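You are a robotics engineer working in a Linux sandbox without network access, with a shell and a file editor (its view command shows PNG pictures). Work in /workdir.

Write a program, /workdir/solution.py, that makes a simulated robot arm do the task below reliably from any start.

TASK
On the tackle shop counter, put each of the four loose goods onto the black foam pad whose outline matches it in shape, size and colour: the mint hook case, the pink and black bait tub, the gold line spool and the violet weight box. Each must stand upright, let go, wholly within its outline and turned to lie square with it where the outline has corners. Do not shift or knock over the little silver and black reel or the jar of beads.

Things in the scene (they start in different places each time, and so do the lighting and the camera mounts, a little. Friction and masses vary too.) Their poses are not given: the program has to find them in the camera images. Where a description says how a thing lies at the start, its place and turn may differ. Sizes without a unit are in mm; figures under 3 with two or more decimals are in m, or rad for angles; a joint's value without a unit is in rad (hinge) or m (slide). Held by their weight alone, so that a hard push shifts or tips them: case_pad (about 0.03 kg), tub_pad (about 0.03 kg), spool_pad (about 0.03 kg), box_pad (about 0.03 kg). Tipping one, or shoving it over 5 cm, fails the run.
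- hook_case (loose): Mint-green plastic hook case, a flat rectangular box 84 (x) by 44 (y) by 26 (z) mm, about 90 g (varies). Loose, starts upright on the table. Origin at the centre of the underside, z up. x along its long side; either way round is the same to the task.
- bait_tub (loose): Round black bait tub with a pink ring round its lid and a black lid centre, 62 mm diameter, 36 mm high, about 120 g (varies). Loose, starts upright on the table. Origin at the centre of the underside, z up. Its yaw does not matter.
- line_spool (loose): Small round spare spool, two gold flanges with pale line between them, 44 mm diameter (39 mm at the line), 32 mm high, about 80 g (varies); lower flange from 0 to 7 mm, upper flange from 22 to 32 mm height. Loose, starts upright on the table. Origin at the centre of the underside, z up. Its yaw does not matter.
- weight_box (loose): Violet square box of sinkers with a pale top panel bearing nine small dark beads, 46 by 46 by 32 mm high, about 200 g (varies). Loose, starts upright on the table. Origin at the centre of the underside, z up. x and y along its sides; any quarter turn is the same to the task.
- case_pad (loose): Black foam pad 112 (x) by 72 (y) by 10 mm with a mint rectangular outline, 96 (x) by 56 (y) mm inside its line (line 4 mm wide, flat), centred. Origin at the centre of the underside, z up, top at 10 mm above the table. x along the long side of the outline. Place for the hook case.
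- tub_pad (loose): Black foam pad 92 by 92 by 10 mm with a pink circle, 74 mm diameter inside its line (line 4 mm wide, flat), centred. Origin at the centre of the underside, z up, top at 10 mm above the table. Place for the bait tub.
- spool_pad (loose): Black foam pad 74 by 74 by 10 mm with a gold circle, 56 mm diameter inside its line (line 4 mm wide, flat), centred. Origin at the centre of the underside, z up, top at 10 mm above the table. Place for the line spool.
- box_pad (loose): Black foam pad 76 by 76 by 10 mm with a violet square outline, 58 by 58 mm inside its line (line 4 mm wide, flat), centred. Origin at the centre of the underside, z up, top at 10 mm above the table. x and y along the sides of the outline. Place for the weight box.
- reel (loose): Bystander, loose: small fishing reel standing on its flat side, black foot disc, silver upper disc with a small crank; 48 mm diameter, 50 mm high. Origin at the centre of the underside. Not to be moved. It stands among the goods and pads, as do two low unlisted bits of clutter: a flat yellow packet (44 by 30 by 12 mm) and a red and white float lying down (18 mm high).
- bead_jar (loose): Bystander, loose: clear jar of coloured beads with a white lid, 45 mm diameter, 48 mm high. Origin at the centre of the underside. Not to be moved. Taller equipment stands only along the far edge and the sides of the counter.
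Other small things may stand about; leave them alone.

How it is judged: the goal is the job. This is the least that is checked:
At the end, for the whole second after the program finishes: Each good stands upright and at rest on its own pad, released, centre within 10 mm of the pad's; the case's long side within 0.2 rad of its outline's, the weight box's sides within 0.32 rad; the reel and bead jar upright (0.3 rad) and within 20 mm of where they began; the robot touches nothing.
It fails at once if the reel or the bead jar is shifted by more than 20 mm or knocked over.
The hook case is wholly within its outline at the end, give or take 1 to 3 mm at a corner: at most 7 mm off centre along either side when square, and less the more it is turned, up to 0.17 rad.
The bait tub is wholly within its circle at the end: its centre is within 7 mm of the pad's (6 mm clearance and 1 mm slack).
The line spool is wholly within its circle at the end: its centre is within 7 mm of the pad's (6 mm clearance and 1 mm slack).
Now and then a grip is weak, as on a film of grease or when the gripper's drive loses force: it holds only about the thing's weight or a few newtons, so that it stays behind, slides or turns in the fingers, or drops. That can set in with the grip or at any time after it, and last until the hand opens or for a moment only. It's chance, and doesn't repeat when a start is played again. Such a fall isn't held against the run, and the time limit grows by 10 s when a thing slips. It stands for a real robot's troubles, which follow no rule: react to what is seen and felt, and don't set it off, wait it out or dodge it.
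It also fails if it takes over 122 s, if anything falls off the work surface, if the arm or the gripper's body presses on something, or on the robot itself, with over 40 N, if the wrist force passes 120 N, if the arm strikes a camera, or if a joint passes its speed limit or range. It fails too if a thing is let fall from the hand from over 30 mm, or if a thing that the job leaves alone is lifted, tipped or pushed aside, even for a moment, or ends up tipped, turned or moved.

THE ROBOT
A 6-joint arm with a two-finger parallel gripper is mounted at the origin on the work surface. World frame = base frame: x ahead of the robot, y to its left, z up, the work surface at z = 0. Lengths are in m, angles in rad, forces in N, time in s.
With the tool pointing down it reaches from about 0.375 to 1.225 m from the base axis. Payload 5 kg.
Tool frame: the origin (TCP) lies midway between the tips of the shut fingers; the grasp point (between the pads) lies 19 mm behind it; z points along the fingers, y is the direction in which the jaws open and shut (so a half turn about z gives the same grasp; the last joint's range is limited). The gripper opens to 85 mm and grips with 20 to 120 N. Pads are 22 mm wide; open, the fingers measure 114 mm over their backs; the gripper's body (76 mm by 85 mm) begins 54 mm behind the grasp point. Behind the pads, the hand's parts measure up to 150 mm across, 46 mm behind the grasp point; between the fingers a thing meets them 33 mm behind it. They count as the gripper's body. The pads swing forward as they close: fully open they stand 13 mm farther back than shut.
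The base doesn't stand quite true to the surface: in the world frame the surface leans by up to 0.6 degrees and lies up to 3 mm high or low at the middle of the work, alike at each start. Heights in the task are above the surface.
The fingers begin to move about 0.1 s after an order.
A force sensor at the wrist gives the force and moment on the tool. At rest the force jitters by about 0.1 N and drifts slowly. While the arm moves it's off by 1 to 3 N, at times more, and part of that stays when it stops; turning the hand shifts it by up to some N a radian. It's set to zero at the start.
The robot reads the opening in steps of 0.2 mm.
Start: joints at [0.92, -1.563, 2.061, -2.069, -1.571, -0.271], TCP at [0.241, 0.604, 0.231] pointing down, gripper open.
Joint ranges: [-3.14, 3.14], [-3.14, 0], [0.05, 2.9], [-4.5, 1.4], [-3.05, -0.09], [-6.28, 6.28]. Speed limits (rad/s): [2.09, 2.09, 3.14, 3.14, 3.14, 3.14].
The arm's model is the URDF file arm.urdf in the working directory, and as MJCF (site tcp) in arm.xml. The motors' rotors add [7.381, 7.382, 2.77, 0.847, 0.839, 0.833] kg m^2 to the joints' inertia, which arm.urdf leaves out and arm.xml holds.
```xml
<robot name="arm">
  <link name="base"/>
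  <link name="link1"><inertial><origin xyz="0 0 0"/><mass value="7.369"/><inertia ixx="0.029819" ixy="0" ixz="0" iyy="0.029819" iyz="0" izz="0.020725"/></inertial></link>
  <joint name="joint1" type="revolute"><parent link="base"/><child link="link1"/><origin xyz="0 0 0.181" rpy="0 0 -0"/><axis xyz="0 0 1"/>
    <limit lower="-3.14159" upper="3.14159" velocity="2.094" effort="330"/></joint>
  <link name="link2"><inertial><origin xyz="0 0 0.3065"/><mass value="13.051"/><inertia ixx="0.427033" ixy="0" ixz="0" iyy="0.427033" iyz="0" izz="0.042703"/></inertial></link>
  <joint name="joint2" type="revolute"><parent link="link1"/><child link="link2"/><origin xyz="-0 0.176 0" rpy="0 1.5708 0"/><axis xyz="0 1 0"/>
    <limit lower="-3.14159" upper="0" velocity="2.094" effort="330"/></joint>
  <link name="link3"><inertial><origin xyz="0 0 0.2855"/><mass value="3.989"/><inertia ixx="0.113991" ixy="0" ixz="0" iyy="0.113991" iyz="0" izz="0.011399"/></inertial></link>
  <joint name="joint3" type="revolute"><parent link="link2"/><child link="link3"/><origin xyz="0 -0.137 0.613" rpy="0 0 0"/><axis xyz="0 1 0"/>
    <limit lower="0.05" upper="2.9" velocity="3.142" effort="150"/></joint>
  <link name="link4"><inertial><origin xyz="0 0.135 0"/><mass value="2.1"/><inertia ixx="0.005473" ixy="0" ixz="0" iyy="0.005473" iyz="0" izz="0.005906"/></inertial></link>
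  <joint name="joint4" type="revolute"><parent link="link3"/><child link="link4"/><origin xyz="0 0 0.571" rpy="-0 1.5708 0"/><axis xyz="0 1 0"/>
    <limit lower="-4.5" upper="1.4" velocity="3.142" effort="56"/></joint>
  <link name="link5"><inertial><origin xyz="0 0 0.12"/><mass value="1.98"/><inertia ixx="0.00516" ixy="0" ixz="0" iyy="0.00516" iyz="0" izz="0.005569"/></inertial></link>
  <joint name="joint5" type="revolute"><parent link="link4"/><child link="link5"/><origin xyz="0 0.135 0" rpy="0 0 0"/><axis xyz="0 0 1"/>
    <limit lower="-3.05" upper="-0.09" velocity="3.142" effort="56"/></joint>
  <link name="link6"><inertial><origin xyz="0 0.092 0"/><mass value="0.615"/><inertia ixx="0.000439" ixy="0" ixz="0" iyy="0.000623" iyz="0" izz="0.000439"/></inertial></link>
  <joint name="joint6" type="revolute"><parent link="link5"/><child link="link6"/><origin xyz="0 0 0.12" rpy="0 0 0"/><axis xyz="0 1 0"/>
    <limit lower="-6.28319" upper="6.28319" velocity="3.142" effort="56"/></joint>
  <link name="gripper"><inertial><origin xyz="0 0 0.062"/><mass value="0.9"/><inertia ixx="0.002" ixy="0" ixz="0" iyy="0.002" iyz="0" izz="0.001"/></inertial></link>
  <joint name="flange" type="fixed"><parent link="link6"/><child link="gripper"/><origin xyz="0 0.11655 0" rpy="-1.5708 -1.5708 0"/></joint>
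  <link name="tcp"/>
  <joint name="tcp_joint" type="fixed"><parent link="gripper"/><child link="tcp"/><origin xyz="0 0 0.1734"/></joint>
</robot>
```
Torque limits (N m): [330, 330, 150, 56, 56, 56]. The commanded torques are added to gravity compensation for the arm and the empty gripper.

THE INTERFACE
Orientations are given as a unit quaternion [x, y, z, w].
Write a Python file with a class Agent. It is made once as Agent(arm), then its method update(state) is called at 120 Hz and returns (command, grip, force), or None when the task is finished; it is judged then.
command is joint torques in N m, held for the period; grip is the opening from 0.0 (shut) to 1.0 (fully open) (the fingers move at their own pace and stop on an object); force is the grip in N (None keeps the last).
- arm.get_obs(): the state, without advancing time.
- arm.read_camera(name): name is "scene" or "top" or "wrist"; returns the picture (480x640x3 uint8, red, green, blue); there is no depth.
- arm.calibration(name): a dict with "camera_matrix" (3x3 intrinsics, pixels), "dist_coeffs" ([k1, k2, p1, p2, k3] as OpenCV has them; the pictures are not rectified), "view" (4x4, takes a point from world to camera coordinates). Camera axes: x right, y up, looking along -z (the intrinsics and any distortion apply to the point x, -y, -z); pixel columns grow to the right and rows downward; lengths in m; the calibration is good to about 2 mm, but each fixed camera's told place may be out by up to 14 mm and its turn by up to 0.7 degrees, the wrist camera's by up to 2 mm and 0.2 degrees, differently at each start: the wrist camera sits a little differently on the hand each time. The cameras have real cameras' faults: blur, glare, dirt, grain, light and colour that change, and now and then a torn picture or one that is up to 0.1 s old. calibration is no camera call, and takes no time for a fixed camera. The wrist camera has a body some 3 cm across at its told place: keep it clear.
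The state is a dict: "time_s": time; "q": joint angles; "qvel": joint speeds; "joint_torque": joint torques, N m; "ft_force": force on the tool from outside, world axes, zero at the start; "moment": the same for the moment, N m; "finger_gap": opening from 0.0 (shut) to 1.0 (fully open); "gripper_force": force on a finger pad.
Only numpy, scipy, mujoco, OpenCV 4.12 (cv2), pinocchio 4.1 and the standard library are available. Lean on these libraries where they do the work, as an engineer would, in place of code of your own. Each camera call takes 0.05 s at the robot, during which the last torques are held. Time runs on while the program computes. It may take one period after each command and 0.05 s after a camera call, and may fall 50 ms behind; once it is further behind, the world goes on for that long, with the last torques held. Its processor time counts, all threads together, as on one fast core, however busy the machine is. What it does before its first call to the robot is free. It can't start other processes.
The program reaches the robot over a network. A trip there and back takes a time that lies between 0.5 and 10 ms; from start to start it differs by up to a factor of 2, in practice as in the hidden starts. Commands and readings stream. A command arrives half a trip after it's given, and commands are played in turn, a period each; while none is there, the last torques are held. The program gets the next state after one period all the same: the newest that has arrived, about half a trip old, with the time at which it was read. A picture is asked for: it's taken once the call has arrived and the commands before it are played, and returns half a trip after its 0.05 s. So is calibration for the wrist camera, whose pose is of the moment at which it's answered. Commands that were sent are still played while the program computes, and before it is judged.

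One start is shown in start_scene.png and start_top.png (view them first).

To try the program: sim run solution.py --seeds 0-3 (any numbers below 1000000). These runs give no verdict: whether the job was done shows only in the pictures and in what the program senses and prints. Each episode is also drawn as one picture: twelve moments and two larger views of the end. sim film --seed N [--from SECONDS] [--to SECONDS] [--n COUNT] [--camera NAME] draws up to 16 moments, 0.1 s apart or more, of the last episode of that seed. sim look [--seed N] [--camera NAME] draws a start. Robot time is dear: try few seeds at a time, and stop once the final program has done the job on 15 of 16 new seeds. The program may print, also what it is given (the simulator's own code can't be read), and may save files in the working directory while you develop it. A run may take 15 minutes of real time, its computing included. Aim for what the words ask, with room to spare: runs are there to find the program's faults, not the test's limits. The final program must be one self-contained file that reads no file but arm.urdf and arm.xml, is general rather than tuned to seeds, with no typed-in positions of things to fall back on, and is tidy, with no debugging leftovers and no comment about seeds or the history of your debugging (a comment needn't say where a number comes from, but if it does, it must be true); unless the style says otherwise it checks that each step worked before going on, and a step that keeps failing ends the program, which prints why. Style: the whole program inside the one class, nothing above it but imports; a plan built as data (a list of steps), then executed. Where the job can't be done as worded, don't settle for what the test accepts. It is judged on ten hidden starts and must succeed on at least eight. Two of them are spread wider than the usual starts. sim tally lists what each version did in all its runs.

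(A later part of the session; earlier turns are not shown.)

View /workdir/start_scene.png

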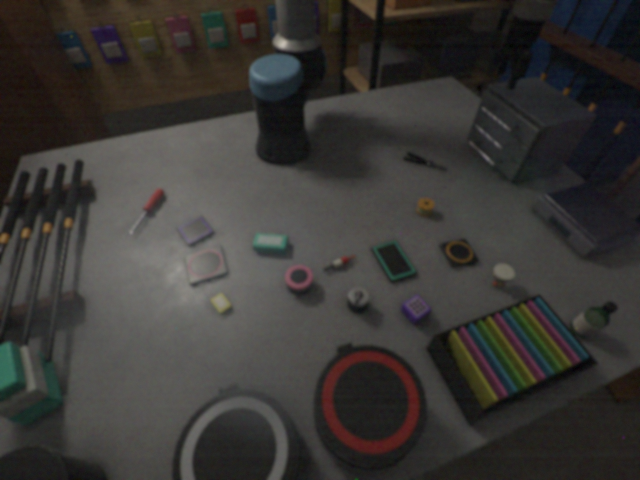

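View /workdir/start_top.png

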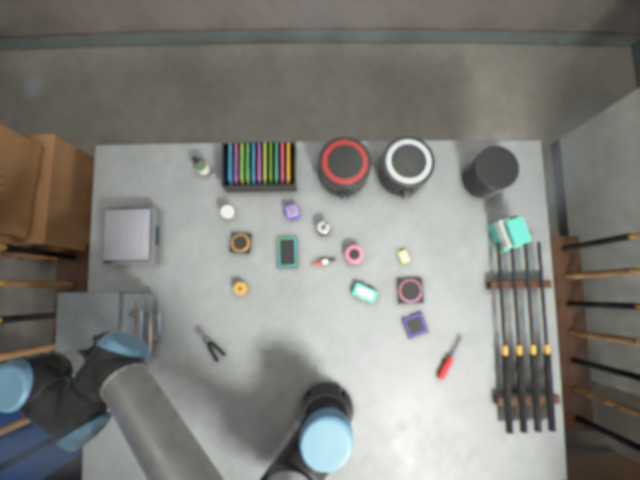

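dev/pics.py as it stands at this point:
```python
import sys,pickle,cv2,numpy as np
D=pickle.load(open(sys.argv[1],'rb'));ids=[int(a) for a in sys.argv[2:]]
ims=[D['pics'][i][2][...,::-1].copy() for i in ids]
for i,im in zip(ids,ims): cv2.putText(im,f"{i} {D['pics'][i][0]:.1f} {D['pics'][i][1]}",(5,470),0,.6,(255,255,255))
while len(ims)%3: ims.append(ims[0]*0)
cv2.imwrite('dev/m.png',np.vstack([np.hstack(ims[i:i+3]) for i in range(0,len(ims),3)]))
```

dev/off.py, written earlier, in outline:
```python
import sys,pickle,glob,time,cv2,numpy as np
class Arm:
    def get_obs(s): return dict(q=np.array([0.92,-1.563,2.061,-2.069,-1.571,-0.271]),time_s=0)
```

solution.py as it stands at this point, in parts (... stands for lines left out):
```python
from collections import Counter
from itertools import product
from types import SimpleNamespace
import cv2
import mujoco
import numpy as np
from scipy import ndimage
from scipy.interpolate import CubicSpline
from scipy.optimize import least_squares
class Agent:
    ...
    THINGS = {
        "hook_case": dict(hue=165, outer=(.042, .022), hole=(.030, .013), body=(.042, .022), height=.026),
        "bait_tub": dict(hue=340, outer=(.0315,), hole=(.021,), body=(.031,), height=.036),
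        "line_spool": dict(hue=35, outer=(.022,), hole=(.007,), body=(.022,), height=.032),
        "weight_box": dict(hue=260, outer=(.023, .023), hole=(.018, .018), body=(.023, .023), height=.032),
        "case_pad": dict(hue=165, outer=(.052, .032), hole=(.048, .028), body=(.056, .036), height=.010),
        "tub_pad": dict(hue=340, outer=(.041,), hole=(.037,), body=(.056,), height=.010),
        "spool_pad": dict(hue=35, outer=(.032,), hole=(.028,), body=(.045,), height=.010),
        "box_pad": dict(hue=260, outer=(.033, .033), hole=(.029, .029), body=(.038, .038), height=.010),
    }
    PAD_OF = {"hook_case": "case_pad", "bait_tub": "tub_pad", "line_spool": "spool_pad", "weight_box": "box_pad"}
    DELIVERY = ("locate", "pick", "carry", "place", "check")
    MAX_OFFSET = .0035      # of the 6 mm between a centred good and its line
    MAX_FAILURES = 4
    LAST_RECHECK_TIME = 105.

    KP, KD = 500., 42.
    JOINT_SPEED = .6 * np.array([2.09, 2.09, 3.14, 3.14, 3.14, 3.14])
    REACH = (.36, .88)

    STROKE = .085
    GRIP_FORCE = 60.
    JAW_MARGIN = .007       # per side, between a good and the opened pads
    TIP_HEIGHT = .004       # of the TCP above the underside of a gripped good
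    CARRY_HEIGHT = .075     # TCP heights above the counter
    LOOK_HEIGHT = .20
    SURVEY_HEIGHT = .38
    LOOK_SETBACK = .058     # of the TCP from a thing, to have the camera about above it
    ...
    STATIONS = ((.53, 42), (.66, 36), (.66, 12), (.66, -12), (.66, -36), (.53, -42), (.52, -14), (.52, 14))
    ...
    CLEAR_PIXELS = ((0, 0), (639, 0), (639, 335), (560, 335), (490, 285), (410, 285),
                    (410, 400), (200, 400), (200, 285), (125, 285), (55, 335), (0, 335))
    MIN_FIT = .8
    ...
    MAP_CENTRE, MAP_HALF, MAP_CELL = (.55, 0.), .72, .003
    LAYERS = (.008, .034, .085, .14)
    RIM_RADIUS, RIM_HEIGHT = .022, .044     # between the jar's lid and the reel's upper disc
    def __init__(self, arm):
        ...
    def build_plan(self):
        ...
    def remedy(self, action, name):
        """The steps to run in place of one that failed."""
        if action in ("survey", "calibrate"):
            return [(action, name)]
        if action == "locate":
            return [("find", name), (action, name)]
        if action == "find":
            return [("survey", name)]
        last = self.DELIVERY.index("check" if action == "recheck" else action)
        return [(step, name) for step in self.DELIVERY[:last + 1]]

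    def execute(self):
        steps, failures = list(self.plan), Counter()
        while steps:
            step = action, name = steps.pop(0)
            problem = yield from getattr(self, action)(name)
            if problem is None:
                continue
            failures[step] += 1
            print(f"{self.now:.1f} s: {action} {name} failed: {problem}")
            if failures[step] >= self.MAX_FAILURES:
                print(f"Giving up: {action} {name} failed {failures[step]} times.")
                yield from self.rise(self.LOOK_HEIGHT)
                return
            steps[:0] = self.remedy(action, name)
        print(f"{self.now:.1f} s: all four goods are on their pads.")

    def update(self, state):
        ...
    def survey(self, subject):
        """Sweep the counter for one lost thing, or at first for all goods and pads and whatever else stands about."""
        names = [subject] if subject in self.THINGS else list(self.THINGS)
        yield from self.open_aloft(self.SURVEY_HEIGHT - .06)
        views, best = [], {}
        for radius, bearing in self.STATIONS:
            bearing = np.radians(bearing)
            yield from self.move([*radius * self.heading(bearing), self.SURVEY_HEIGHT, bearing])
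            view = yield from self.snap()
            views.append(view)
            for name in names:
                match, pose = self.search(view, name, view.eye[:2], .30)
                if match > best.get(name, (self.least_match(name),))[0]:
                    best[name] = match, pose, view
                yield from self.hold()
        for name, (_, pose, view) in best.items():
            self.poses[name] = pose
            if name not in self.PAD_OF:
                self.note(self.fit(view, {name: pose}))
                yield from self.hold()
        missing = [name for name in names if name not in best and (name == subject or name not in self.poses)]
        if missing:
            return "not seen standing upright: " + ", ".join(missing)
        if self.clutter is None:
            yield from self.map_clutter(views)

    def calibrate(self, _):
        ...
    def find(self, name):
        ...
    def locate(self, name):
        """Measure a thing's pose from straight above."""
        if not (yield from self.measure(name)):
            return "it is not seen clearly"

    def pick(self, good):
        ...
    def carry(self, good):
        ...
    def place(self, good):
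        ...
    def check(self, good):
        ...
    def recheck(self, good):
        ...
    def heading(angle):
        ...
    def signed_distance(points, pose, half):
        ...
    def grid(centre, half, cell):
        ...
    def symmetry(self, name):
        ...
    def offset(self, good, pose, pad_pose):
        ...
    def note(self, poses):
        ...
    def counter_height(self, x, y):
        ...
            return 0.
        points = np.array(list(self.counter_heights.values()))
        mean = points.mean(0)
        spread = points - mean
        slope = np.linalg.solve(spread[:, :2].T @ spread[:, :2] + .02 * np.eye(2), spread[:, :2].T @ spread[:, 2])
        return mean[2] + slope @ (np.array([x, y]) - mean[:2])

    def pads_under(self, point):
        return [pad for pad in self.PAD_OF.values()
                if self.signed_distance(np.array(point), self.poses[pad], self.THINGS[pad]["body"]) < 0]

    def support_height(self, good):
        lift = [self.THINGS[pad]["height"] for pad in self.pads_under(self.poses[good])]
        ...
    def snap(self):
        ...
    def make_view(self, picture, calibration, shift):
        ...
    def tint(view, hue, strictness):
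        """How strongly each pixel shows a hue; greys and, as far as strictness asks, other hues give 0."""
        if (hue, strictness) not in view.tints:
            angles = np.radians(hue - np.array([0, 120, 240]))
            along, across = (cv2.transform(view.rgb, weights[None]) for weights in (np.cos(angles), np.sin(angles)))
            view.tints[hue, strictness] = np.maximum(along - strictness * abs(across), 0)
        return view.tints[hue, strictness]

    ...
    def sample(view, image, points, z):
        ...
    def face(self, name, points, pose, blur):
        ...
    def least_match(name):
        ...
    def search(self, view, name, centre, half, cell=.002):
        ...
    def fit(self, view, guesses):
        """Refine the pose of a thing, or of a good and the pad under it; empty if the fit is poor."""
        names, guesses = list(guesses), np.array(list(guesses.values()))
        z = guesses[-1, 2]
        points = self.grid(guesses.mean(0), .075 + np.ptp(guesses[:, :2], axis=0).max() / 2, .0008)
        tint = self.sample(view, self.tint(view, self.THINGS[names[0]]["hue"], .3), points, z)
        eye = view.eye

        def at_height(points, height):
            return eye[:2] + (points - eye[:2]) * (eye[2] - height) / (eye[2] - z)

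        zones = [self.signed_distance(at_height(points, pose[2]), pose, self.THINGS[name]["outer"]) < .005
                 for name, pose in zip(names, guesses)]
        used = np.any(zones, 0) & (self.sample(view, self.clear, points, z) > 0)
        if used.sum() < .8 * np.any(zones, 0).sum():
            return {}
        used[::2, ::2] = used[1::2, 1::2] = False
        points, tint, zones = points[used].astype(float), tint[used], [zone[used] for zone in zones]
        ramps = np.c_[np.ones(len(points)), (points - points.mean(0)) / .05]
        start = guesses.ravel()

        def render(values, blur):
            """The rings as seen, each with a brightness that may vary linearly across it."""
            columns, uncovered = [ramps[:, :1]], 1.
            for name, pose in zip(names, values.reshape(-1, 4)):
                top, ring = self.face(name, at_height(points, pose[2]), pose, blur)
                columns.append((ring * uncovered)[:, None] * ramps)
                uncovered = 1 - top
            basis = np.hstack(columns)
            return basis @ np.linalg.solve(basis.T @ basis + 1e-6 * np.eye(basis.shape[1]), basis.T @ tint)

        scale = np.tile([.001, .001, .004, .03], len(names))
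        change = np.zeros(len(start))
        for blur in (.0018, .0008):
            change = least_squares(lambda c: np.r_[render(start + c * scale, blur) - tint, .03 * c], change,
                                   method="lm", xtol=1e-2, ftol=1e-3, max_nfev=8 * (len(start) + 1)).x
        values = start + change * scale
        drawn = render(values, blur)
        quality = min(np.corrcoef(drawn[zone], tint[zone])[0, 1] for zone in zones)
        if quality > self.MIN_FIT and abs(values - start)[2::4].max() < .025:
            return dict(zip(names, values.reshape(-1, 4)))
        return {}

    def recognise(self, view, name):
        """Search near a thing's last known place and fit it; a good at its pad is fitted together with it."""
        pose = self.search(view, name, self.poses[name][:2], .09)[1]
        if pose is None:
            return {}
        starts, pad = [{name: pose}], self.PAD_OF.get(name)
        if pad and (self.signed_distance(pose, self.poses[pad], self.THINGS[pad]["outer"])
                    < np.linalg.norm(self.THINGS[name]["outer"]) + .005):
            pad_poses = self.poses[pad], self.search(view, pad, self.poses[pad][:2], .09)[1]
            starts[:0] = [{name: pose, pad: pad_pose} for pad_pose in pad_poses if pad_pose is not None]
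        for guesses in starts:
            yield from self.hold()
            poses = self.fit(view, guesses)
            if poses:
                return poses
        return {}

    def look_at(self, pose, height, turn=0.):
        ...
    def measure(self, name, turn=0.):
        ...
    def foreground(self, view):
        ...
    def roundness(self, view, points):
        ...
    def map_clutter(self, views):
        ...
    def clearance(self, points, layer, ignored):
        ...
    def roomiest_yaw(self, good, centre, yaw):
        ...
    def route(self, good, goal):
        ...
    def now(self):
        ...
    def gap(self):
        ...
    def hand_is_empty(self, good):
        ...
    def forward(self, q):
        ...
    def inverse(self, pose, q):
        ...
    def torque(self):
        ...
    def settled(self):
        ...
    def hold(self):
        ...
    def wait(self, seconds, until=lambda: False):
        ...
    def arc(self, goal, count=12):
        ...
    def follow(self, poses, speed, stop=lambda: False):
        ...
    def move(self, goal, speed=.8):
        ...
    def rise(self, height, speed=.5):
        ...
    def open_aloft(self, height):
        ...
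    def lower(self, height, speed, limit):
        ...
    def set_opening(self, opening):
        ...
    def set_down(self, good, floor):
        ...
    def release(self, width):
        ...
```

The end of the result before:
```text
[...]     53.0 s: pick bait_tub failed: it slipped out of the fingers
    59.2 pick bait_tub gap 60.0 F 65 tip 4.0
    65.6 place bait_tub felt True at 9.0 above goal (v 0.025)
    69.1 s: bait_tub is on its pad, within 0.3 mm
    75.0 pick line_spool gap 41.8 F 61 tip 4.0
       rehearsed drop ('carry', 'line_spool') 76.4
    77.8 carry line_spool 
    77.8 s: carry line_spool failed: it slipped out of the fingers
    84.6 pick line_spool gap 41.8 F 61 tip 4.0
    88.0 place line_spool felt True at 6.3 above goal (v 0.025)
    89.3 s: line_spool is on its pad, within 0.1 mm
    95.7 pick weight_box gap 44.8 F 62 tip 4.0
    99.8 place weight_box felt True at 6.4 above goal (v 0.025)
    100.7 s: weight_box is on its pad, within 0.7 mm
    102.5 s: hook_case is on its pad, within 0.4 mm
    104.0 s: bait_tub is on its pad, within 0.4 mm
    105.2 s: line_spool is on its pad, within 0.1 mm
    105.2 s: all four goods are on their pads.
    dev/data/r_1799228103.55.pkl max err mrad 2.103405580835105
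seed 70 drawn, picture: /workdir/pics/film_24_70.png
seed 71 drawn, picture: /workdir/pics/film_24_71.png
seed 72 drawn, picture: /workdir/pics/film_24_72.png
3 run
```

```bash
cd /workdir; sim film --seed 71 --from 77.8 --to 97 --n 9 --camera wrist; cp pics/part_3_71.png dev/f.png; python dev/pics.py dev/data/r_1799228058.89.pkl 26 28 30 31 32 34; ls pics/part*
```

View /workdir/dev/f.png

View /workdir/dev/m.png

```text
picture: /workdir/pics/part_3_71.png
pics/part_0_3.png
pics/part_1_22.png
pics/part_2_60.png
pics/part_3_71.png
```

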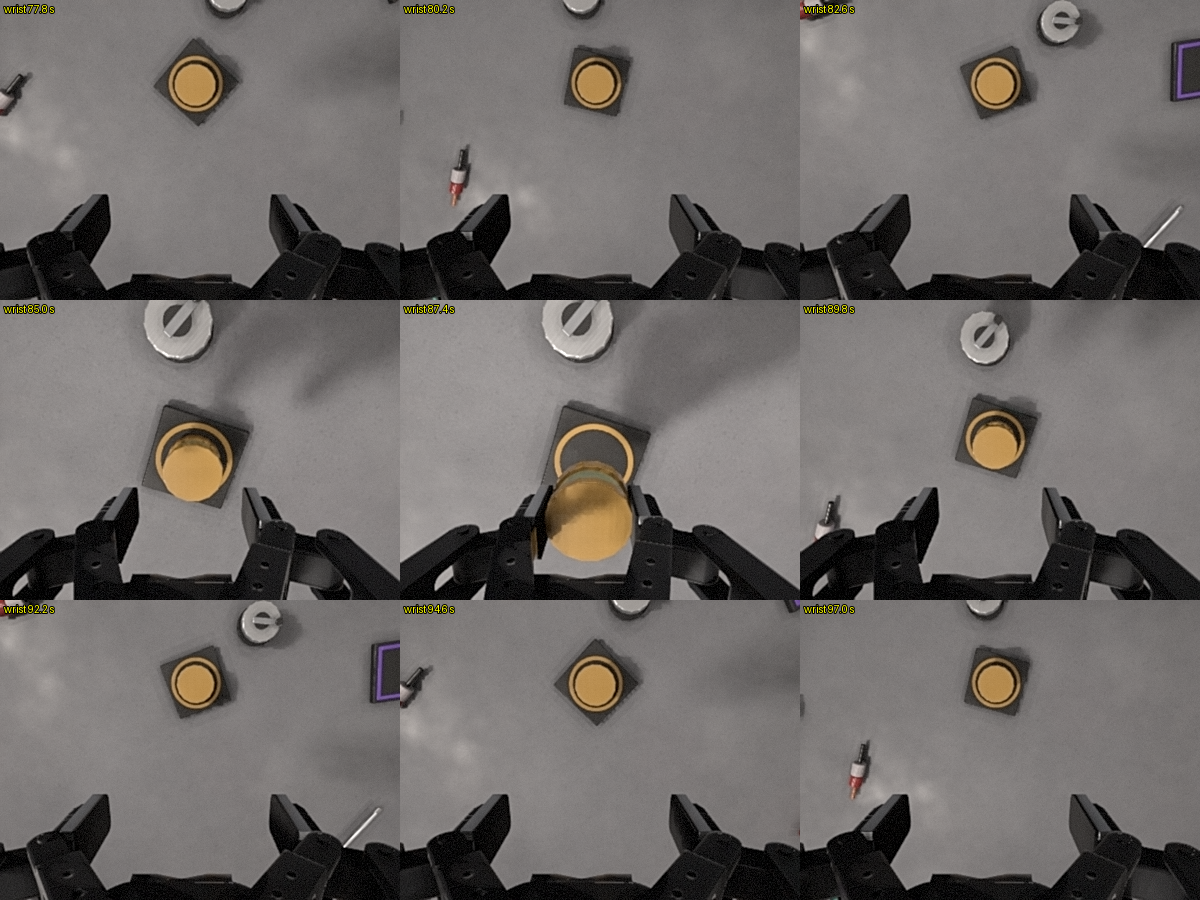

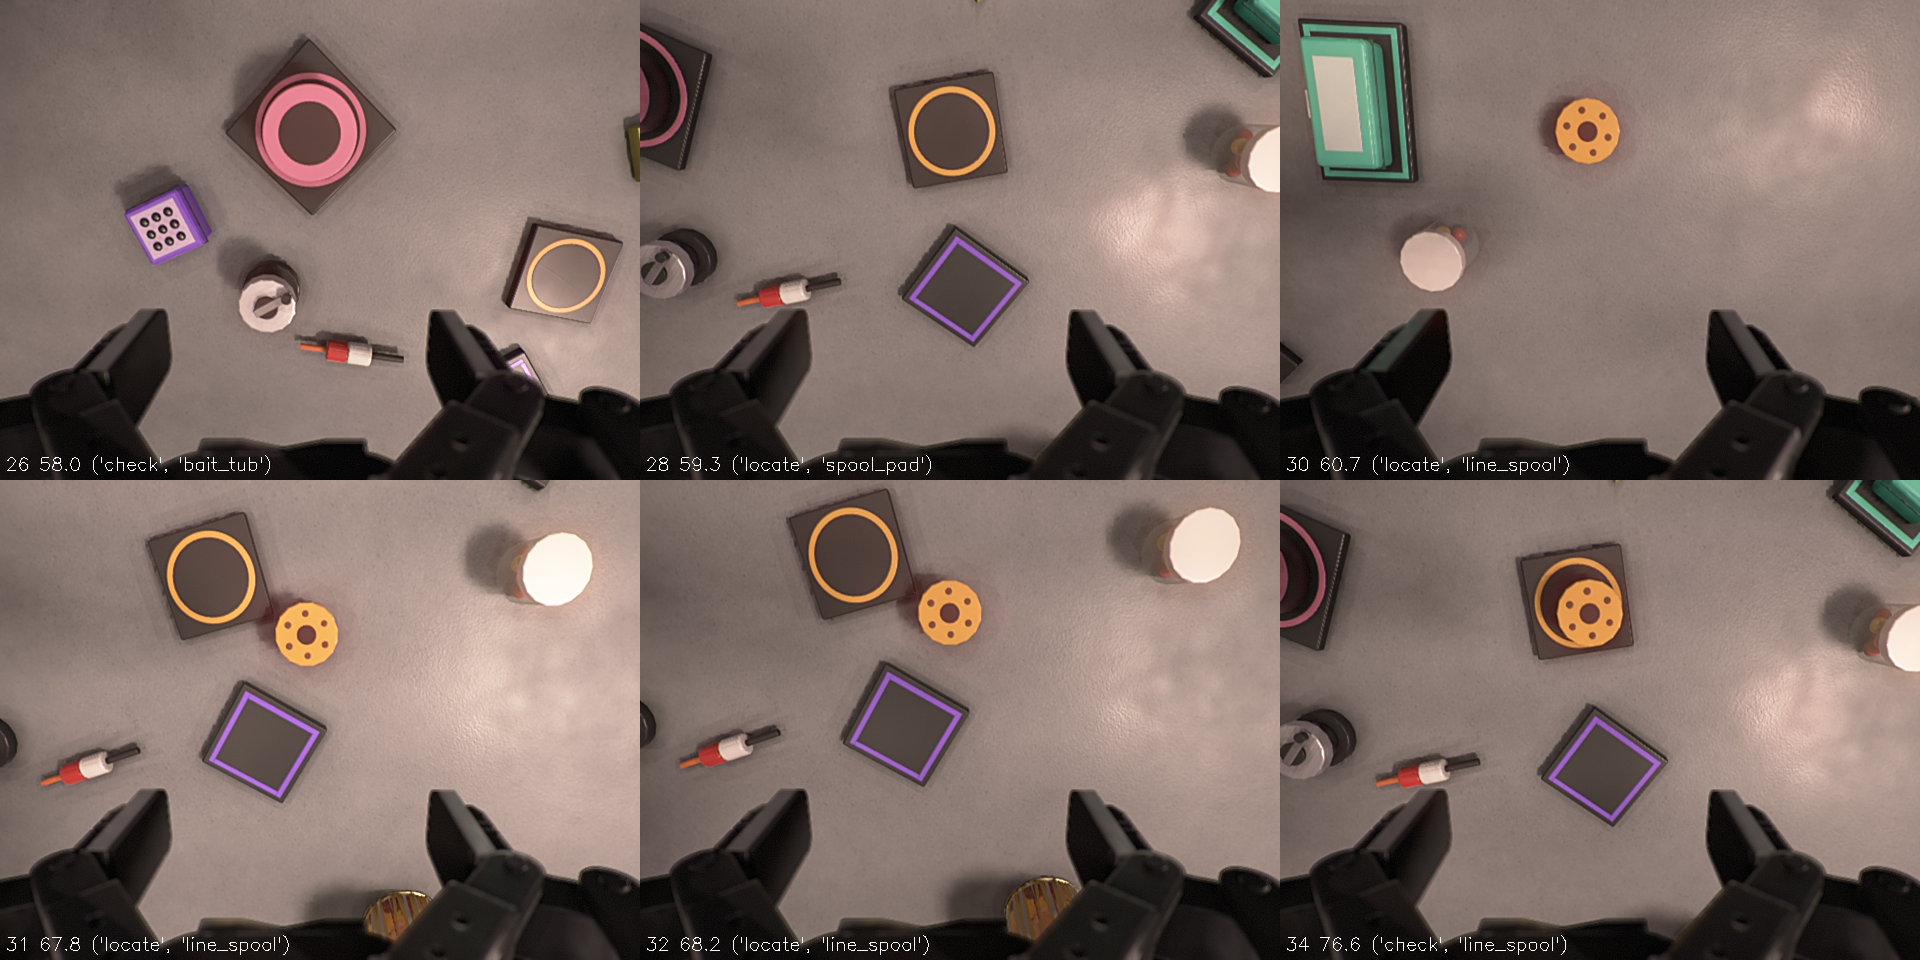

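```bash
cd /workdir; sim film --seed 71 --from 66.3 --to 67.9 --n 16 --camera wrist; cp pics/part_4_71.png dev/f.png
```

View /workdir/dev/f.png

```text
picture: /workdir/pics/part_4_71.png
```

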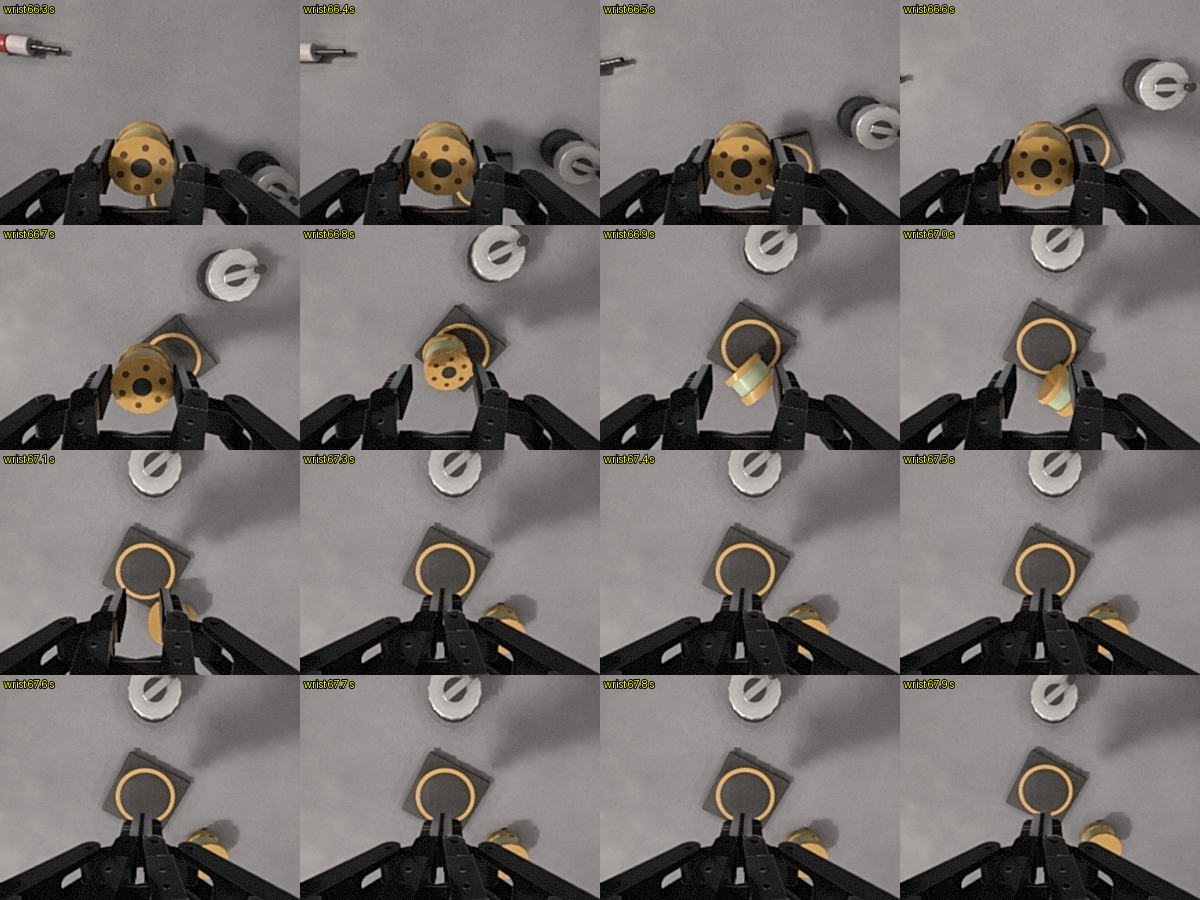

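```bash
cd /workdir; cat > dev/ed8.py <<'E'
s=open('solution.py').read()
def between(a,b,new):
    global s
    i=s.index(a);j=s.index(b,i);s=s[:i]+new+s[j:]
def rep(a,b):
    global s
    assert a in s,a
    s=s.replace(a,b)
between('        drawn = render(values, blur)','    def recognise','''        poses, drawn = values.reshape(-1, 4), render(values, blur)
        quality = min(np.corrcoef(drawn[zone], tint[zone])[0, 1] for zone in zones)
        # A good that lies upside down shows its colour where the ring's hole should be.
        top, ring = self.face(names[0], at_height(points, poses[0, 2]), poses[0], blur)
        filled = (tint @ (top - ring)) * ring.sum() > .7 * (tint @ ring) * (top - ring).sum()
        if quality > self.MIN_FIT and not filled and abs(poses - guesses)[:, 2].max() < .025:
            return dict(zip(names, poses))
        return {}

''')
between('        last = self.DELIVERY.index','    def execute','''        last = self.DELIVERY.index("check" if action == "recheck" else action)
        steps = [(step, name) for step in self.DELIVERY[:last + 1]]
        if action in ("carry", "place"):
            steps.insert(1, ("locate", self.PAD_OF[name]))      # the falling good may have nudged it
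        return steps

''')
between('        """Measure a thing\'s pose from straight above."""','    def pick(','''        """Measure a thing's pose from straight above; a pad that its good covers is measured with the good."""
        for good, pad in self.PAD_OF.items():
            if name == pad and self.at_pad(good, self.poses[good]):
                name = good
        if not (yield from self.measure(name)):
            return "it is not seen clearly, or does not stand upright"

''')
between('        if pad and (self.signed_distance(pose','            pad_poses =','''        if pad and self.at_pad(name, pose):
''')
rep('''    def pads_under(''','''    def at_pad(self, good, pose):
        """Whether a good at this pose may touch or cover its pad's line."""
        pad = self.PAD_OF[good]
        return (self.signed_distance(pose, self.poses[pad], self.THINGS[pad]["outer"])
                < np.linalg.norm(self.THINGS[good]["outer"]) + .005)

    def pads_under(''')
rep("    MAX_FAILURES = 4\n",'    MAX_FAILURES = dict(survey=2, calibrate=3, find=2, locate=3, pick=5, carry=4, place=4, check=4, recheck=2)\n')
rep("self.MAX_FAILURES:","self.MAX_FAILURES[action]:")
rep('''print(f"Giving up: {action} {name} failed {failures[step]} times.")''','''print(f"Giving up: {action} {name} failed {failures[step]} times, last because {problem}.")''')
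rep('"not seen standing upright: " + ", ".join(missing)','", ".join(missing) + " not seen standing upright"')
open('solution.py','w').write(s)
E
python dev/ed8.py
cat > dev/off3.py <<'E'
import sys;sys.path.insert(0,'dev');sys.path.insert(0,'.')
import numpy as np,pickle,cv2
from collections import defaultdict
from off import Arm
src=open('solution.py').read().replace("        if quality > self.MIN_FIT and","        Q.append((quality,(tint @ (top - ring)) * ring.sum()/((tint @ ring) * (top - ring).sum())))\n        if quality > self.MIN_FIT and")
Q=[];exec(src)
R=defaultdict(list)
def run(g):
    try:
        while True: next(g)
    except StopIteration as e: return e.value
for f in sys.argv[1:]:
  try: D=pickle.load(open(f,'rb'))
  except EOFError: continue
  A=Agent(Arm());A.poses=D['poses'];A.hold=lambda:iter(())
  for i,(t,cur,im,c,sh) in enumerate(D['pics']):
    if cur[0] not in('locate','check'): continue
    n=cur[1];v=A.make_view(im,c,sh)
    if n in A.PAD_OF: A.poses[n][:2]=v.eye[:2]
    Q.clear();r=run(A.recognise(v,n));A.note(r)
    if Q: R[cur[0],n].append(Q[-1])
    if not r: print('fail',f,i,cur,np.round(Q,2).tolist())
for k in sorted(R): a=np.array(R[k]);print(k,len(a),'q',np.sort(a[:,0])[:4].round(2),'fill',np.sort(a[:,1])[-4:].round(2))
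E
OMP_NUM_THREADS=1 python dev/off3.py dev/data/r_*; python dev/pics.py dev/data/r_1799227675.93.pkl 20 21 22
```

View /workdir/dev/m.png

```text
Traceback (most recent call last):
  File "/workdir/dev/off3.py", line 13, in <module>
    try: D=pickle.load(open(f,'rb'))
           ~~~~~~~~~~~^^^^^^^^^^^^^^
_pickle.UnpicklingError: pickle data was truncated
```

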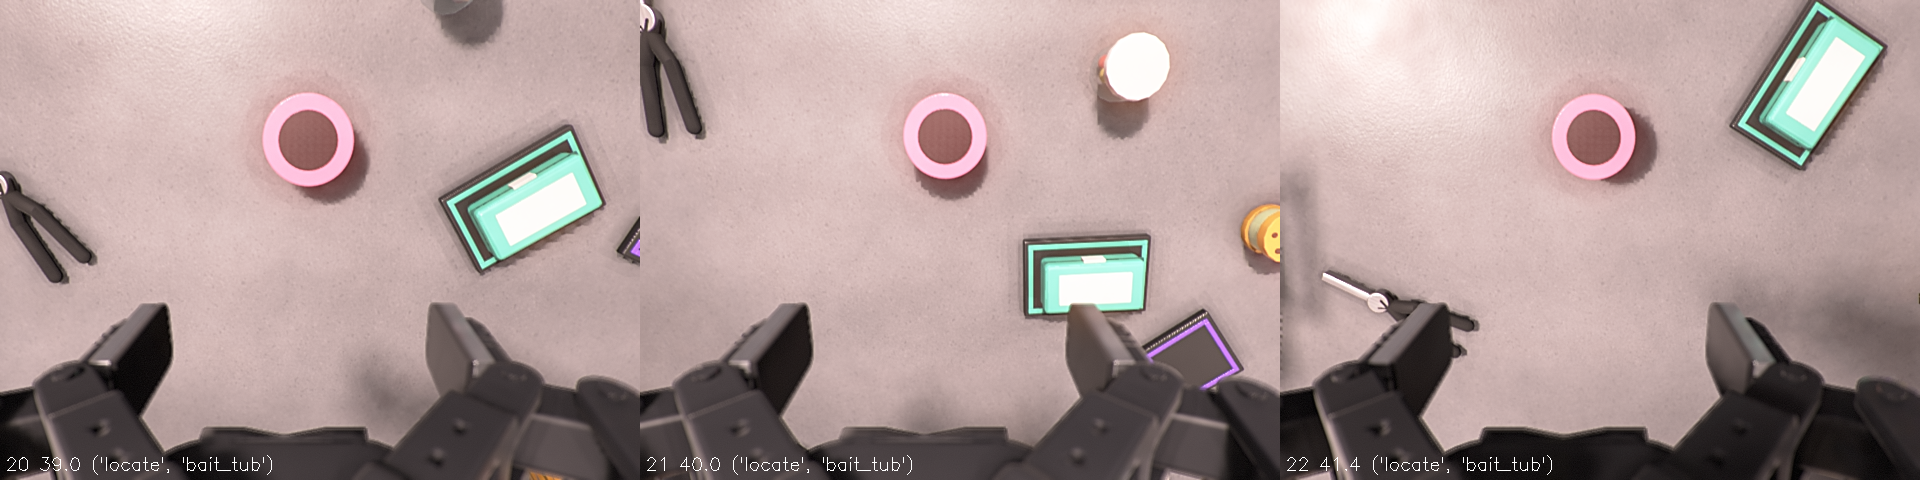

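```bash
cd /workdir; rm dev/data/r_1799226820.43.pkl; OMP_NUM_THREADS=1 python dev/off3.py dev/data/r_*; python - <<'E'
import sys;sys.path.insert(0,'dev')
from off import *
D=pickle.load(open('dev/data/r_1799227675.93.pkl','rb'));A=Agent(Arm());t,cur,im,c,sh=D['pics'][20]
print(np.median(im[:285],(0,1)),im[140,255:285:2].tolist(),im[140,308]);v=A.make_view(im,c,sh)
cv2.imwrite('dev/m.png',cv2.resize(A.tint(v,340,.3)[70:210,240:380]*400,None,fx=4,fy=4))
E
```

View /workdir/dev/m.png

```text
fail dev/data/r_1799227675.93.pkl 20 ('locate', 'bait_tub') [[0.8, 0.64]]
fail dev/data/r_1799227675.93.pkl 21 ('locate', 'bait_tub') [[0.65, 0.77]]
('check', 'bait_tub') 60 q [0.9 0.9 0.9 0.9] fill [0.3 0.3 0.4 0.4]
('check', 'hook_case') 60 q [0.9 0.9 0.9 0.9] fill [0.2 0.2 0.2 0.2]
('check', 'line_spool') 62 q [0.9 0.9 0.9 0.9] fill [0.3 0.4 0.4 0.5]
('check', 'weight_box') 30 q [0.9 0.9 0.9 0.9] fill [0.2 0.3 0.3 0.3]
('locate', 'bait_tub') 36 q [0.7 0.8 0.8 0.9] fill [0.4 0.6 0.6 0.8]
('locate', 'box_pad') 30 q [0.9 0.9 0.9 1. ] fill [0.1 0.1 0.1 0.1]
('locate', 'case_pad') 30 q [0.9 1.  1.  1. ] fill [0.1 0.1 0.1 0.1]
('locate', 'hook_case') 38 q [0.9 0.9 1.  1. ] fill [0.2 0.2 0.2 0.2]
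('locate', 'line_spool') 41 q [0.9 0.9 0.9 0.9] fill [0.4 0.4 0.5 0.5]
('locate', 'spool_pad') 31 q [0.9 0.9 1.  1. ] fill [0.1 0.1 0.1 0.2]
('locate', 'tub_pad') 32 q [0.8 0.8 0.9 0.9] fill [0.1 0.1 0.1 0.2]
('locate', 'weight_box') 33 q [0.9 0.9 0.9 0.9] fill [0.2 0.3 0.3 0.3]
[207. 182. 179.] [[212, 176, 173], [209, 170, 168], [209, 171, 168], [209, 160, 159], [255, 196, 218], [255, 205, 231], [255, 203, 228], [255, 202, 227], [255, 201, 226], [255, 201, 227], [255, 204, 230], [255, 201, 229], [152, 84, 87], [153, 106, 101], [155, 105, 101]] [149 103  99]
[ WARN:0@1.011] global loadsave.cpp:1063 imwrite_ Unsupported depth image for selected encoder is fallbacked to CV_8U.
```

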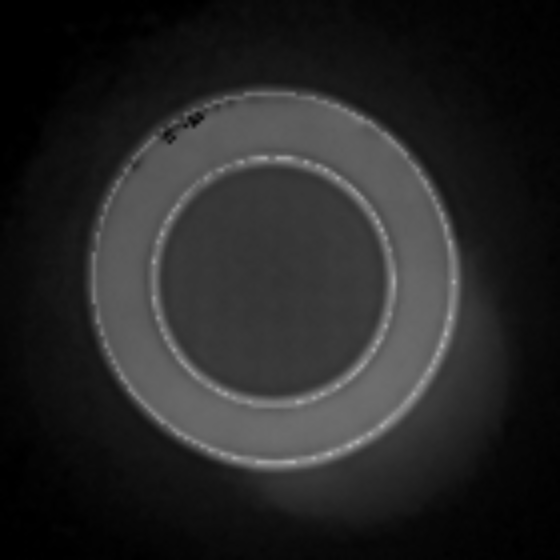

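```bash
cd /workdir; cp solution.py dev/base.py; sed -i "s/open('solution.py')/open(__import__('os').environ.get('SRC','solution.py'))/; s/np.sort(a\[:,0\])\[:4\].round(2)/np.sort(a[:,0])[:4].round(2).tolist()/; s/np.sort(a\[:,1\])\[-4:\].round(2)/np.sort(a[:,1])[-4:].round(2).tolist()/" dev/off3.py
for p in 1 2; do python - $p <<'E'
import sys
s=open('dev/base.py').read();p=sys.argv[1]
a="            view.tints[hue, strictness] = np.maximum(along - strictness * abs(across), 0)\n"
assert a in s
s=s.replace(a,"""            # Weighting by brightness damps the bloom that bright colours spill over dark parts.
            brightness = np.minimum(np.max(cv2.split(view.rgb), 0) / 1.2, 1)
            view.tints[hue, strictness] = np.maximum(along - strictness * abs(across), 0) * brightness%s
"""%('' if p=='1' else ' ** 2'))
open(f'dev/v{p}.py','w').write(s)
E
done; for v in base v1 v2; do (SRC=dev/$v.py OMP_NUM_THREADS=1 python dev/off3.py dev/data/r_* > dev/$v.txt &) ; done; sleep 5; while pgrep -f off3.py >/dev/null; do sleep 3; done; tail -n 30 dev/base.txt dev/v1.txt dev/v2.txt
```

```text
==> dev/base.txt <==
fail dev/data/r_1799227675.93.pkl 20 ('locate', 'bait_tub') [[0.8, 0.64]]
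fail dev/data/r_1799227675.93.pkl 21 ('locate', 'bait_tub') [[0.65, 0.77]]
('check', 'bait_tub') 60 q [0.9, 0.91, 0.94, 0.94] fill [0.34, 0.35, 0.36, 0.36]
('check', 'hook_case') 60 q [0.92, 0.92, 0.95, 0.95] fill [0.23, 0.23, 0.23, 0.23]
('check', 'line_spool') 62 q [0.89, 0.91, 0.91, 0.91] fill [0.34, 0.36, 0.37, 0.46]
('check', 'weight_box') 30 q [0.94, 0.95, 0.95, 0.95] fill [0.25, 0.26, 0.26, 0.26]
('locate', 'bait_tub') 36 q [0.65, 0.8, 0.84, 0.93] fill [0.38, 0.59, 0.64, 0.77]
('locate', 'box_pad') 30 q [0.92, 0.92, 0.94, 0.97] fill [0.06, 0.06, 0.07, 0.07]
('locate', 'case_pad') 30 q [0.92, 0.98, 0.99, 0.99] fill [0.05, 0.05, 0.05, 0.06]
('locate', 'hook_case') 38 q [0.89, 0.89, 0.97, 0.97] fill [0.23, 0.23, 0.23, 0.23]
('locate', 'line_spool') 41 q [0.89, 0.93, 0.94, 0.94] fill [0.36, 0.38, 0.47, 0.47]
('locate', 'spool_pad') 31 q [0.93, 0.95, 0.98, 0.98] fill [0.11, 0.12, 0.14, 0.17]
('locate', 'tub_pad') 32 q [0.82, 0.85, 0.88, 0.94] fill [0.13, 0.13, 0.14, 0.17]
('locate', 'weight_box') 33 q [0.94, 0.94, 0.95, 0.95] fill [0.25, 0.26, 0.26, 0.27]

==> dev/v1.txt <==
('check', 'bait_tub') 60 q [0.92, 0.93, 0.95, 0.96] fill [0.2, 0.21, 0.22, 0.22]
('check', 'hook_case') 60 q [0.91, 0.91, 0.94, 0.94] fill [0.23, 0.23, 0.23, 0.23]
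('check', 'line_spool') 62 q [0.89, 0.9, 0.9, 0.9] fill [0.26, 0.27, 0.28, 0.34]
('check', 'weight_box') 30 q [0.93, 0.93, 0.94, 0.94] fill [0.24, 0.25, 0.25, 0.25]
('locate', 'bait_tub') 36 q [0.83, 0.9, 0.93, 0.95] fill [0.25, 0.38, 0.42, 0.53]
('locate', 'box_pad') 30 q [0.95, 0.95, 0.96, 0.98] fill [0.05, 0.05, 0.06, 0.06]
('locate', 'case_pad') 30 q [0.95, 0.99, 0.99, 0.99] fill [0.03, 0.04, 0.04, 0.05]
('locate', 'hook_case') 38 q [0.89, 0.89, 0.95, 0.96] fill [0.23, 0.23, 0.23, 0.23]
('locate', 'line_spool') 41 q [0.88, 0.93, 0.93, 0.93] fill [0.27, 0.29, 0.35, 0.36]
('locate', 'spool_pad') 31 q [0.96, 0.97, 0.98, 0.98] fill [0.07, 0.08, 0.09, 0.1]
('locate', 'tub_pad') 32 q [0.88, 0.91, 0.92, 0.96] fill [0.08, 0.08, 0.08, 0.11]
('locate', 'weight_box') 33 q [0.92, 0.93, 0.94, 0.94] fill [0.24, 0.24, 0.25, 0.26]

==> dev/v2.txt <==
('check', 'bait_tub') 60 q [0.93, 0.94, 0.94, 0.95] fill [0.13, 0.14, 0.14, 0.14]
('check', 'hook_case') 60 q [0.91, 0.91, 0.93, 0.93] fill [0.23, 0.23, 0.23, 0.23]
('check', 'line_spool') 62 q [0.89, 0.89, 0.89, 0.89] fill [0.21, 0.22, 0.23, 0.26]
('check', 'weight_box') 30 q [0.92, 0.92, 0.92, 0.92] fill [0.23, 0.24, 0.24, 0.24]
('locate', 'bait_tub') 36 q [0.89, 0.93, 0.95, 0.96] fill [0.18, 0.25, 0.29, 0.36]
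('locate', 'box_pad') 30 q [0.96, 0.96, 0.97, 0.98] fill [0.04, 0.04, 0.05, 0.05]
('locate', 'case_pad') 30 q [0.96, 0.99, 0.99, 0.99] fill [0.03, 0.04, 0.04, 0.04]
('locate', 'hook_case') 38 q [0.89, 0.89, 0.94, 0.95] fill [0.23, 0.23, 0.23, 0.23]
('locate', 'line_spool') 41 q [0.87, 0.92, 0.92, 0.92] fill [0.22, 0.23, 0.28, 0.29]
('locate', 'spool_pad') 31 q [0.97, 0.98, 0.98, 0.98] fill [0.05, 0.06, 0.07, 0.07]
('locate', 'tub_pad') 32 q [0.9, 0.93, 0.94, 0.95] fill [0.05, 0.06, 0.06, 0.07]
('locate', 'weight_box') 33 q [0.91, 0.92, 0.93, 0.94] fill [0.24, 0.24, 0.24, 0.25]
```

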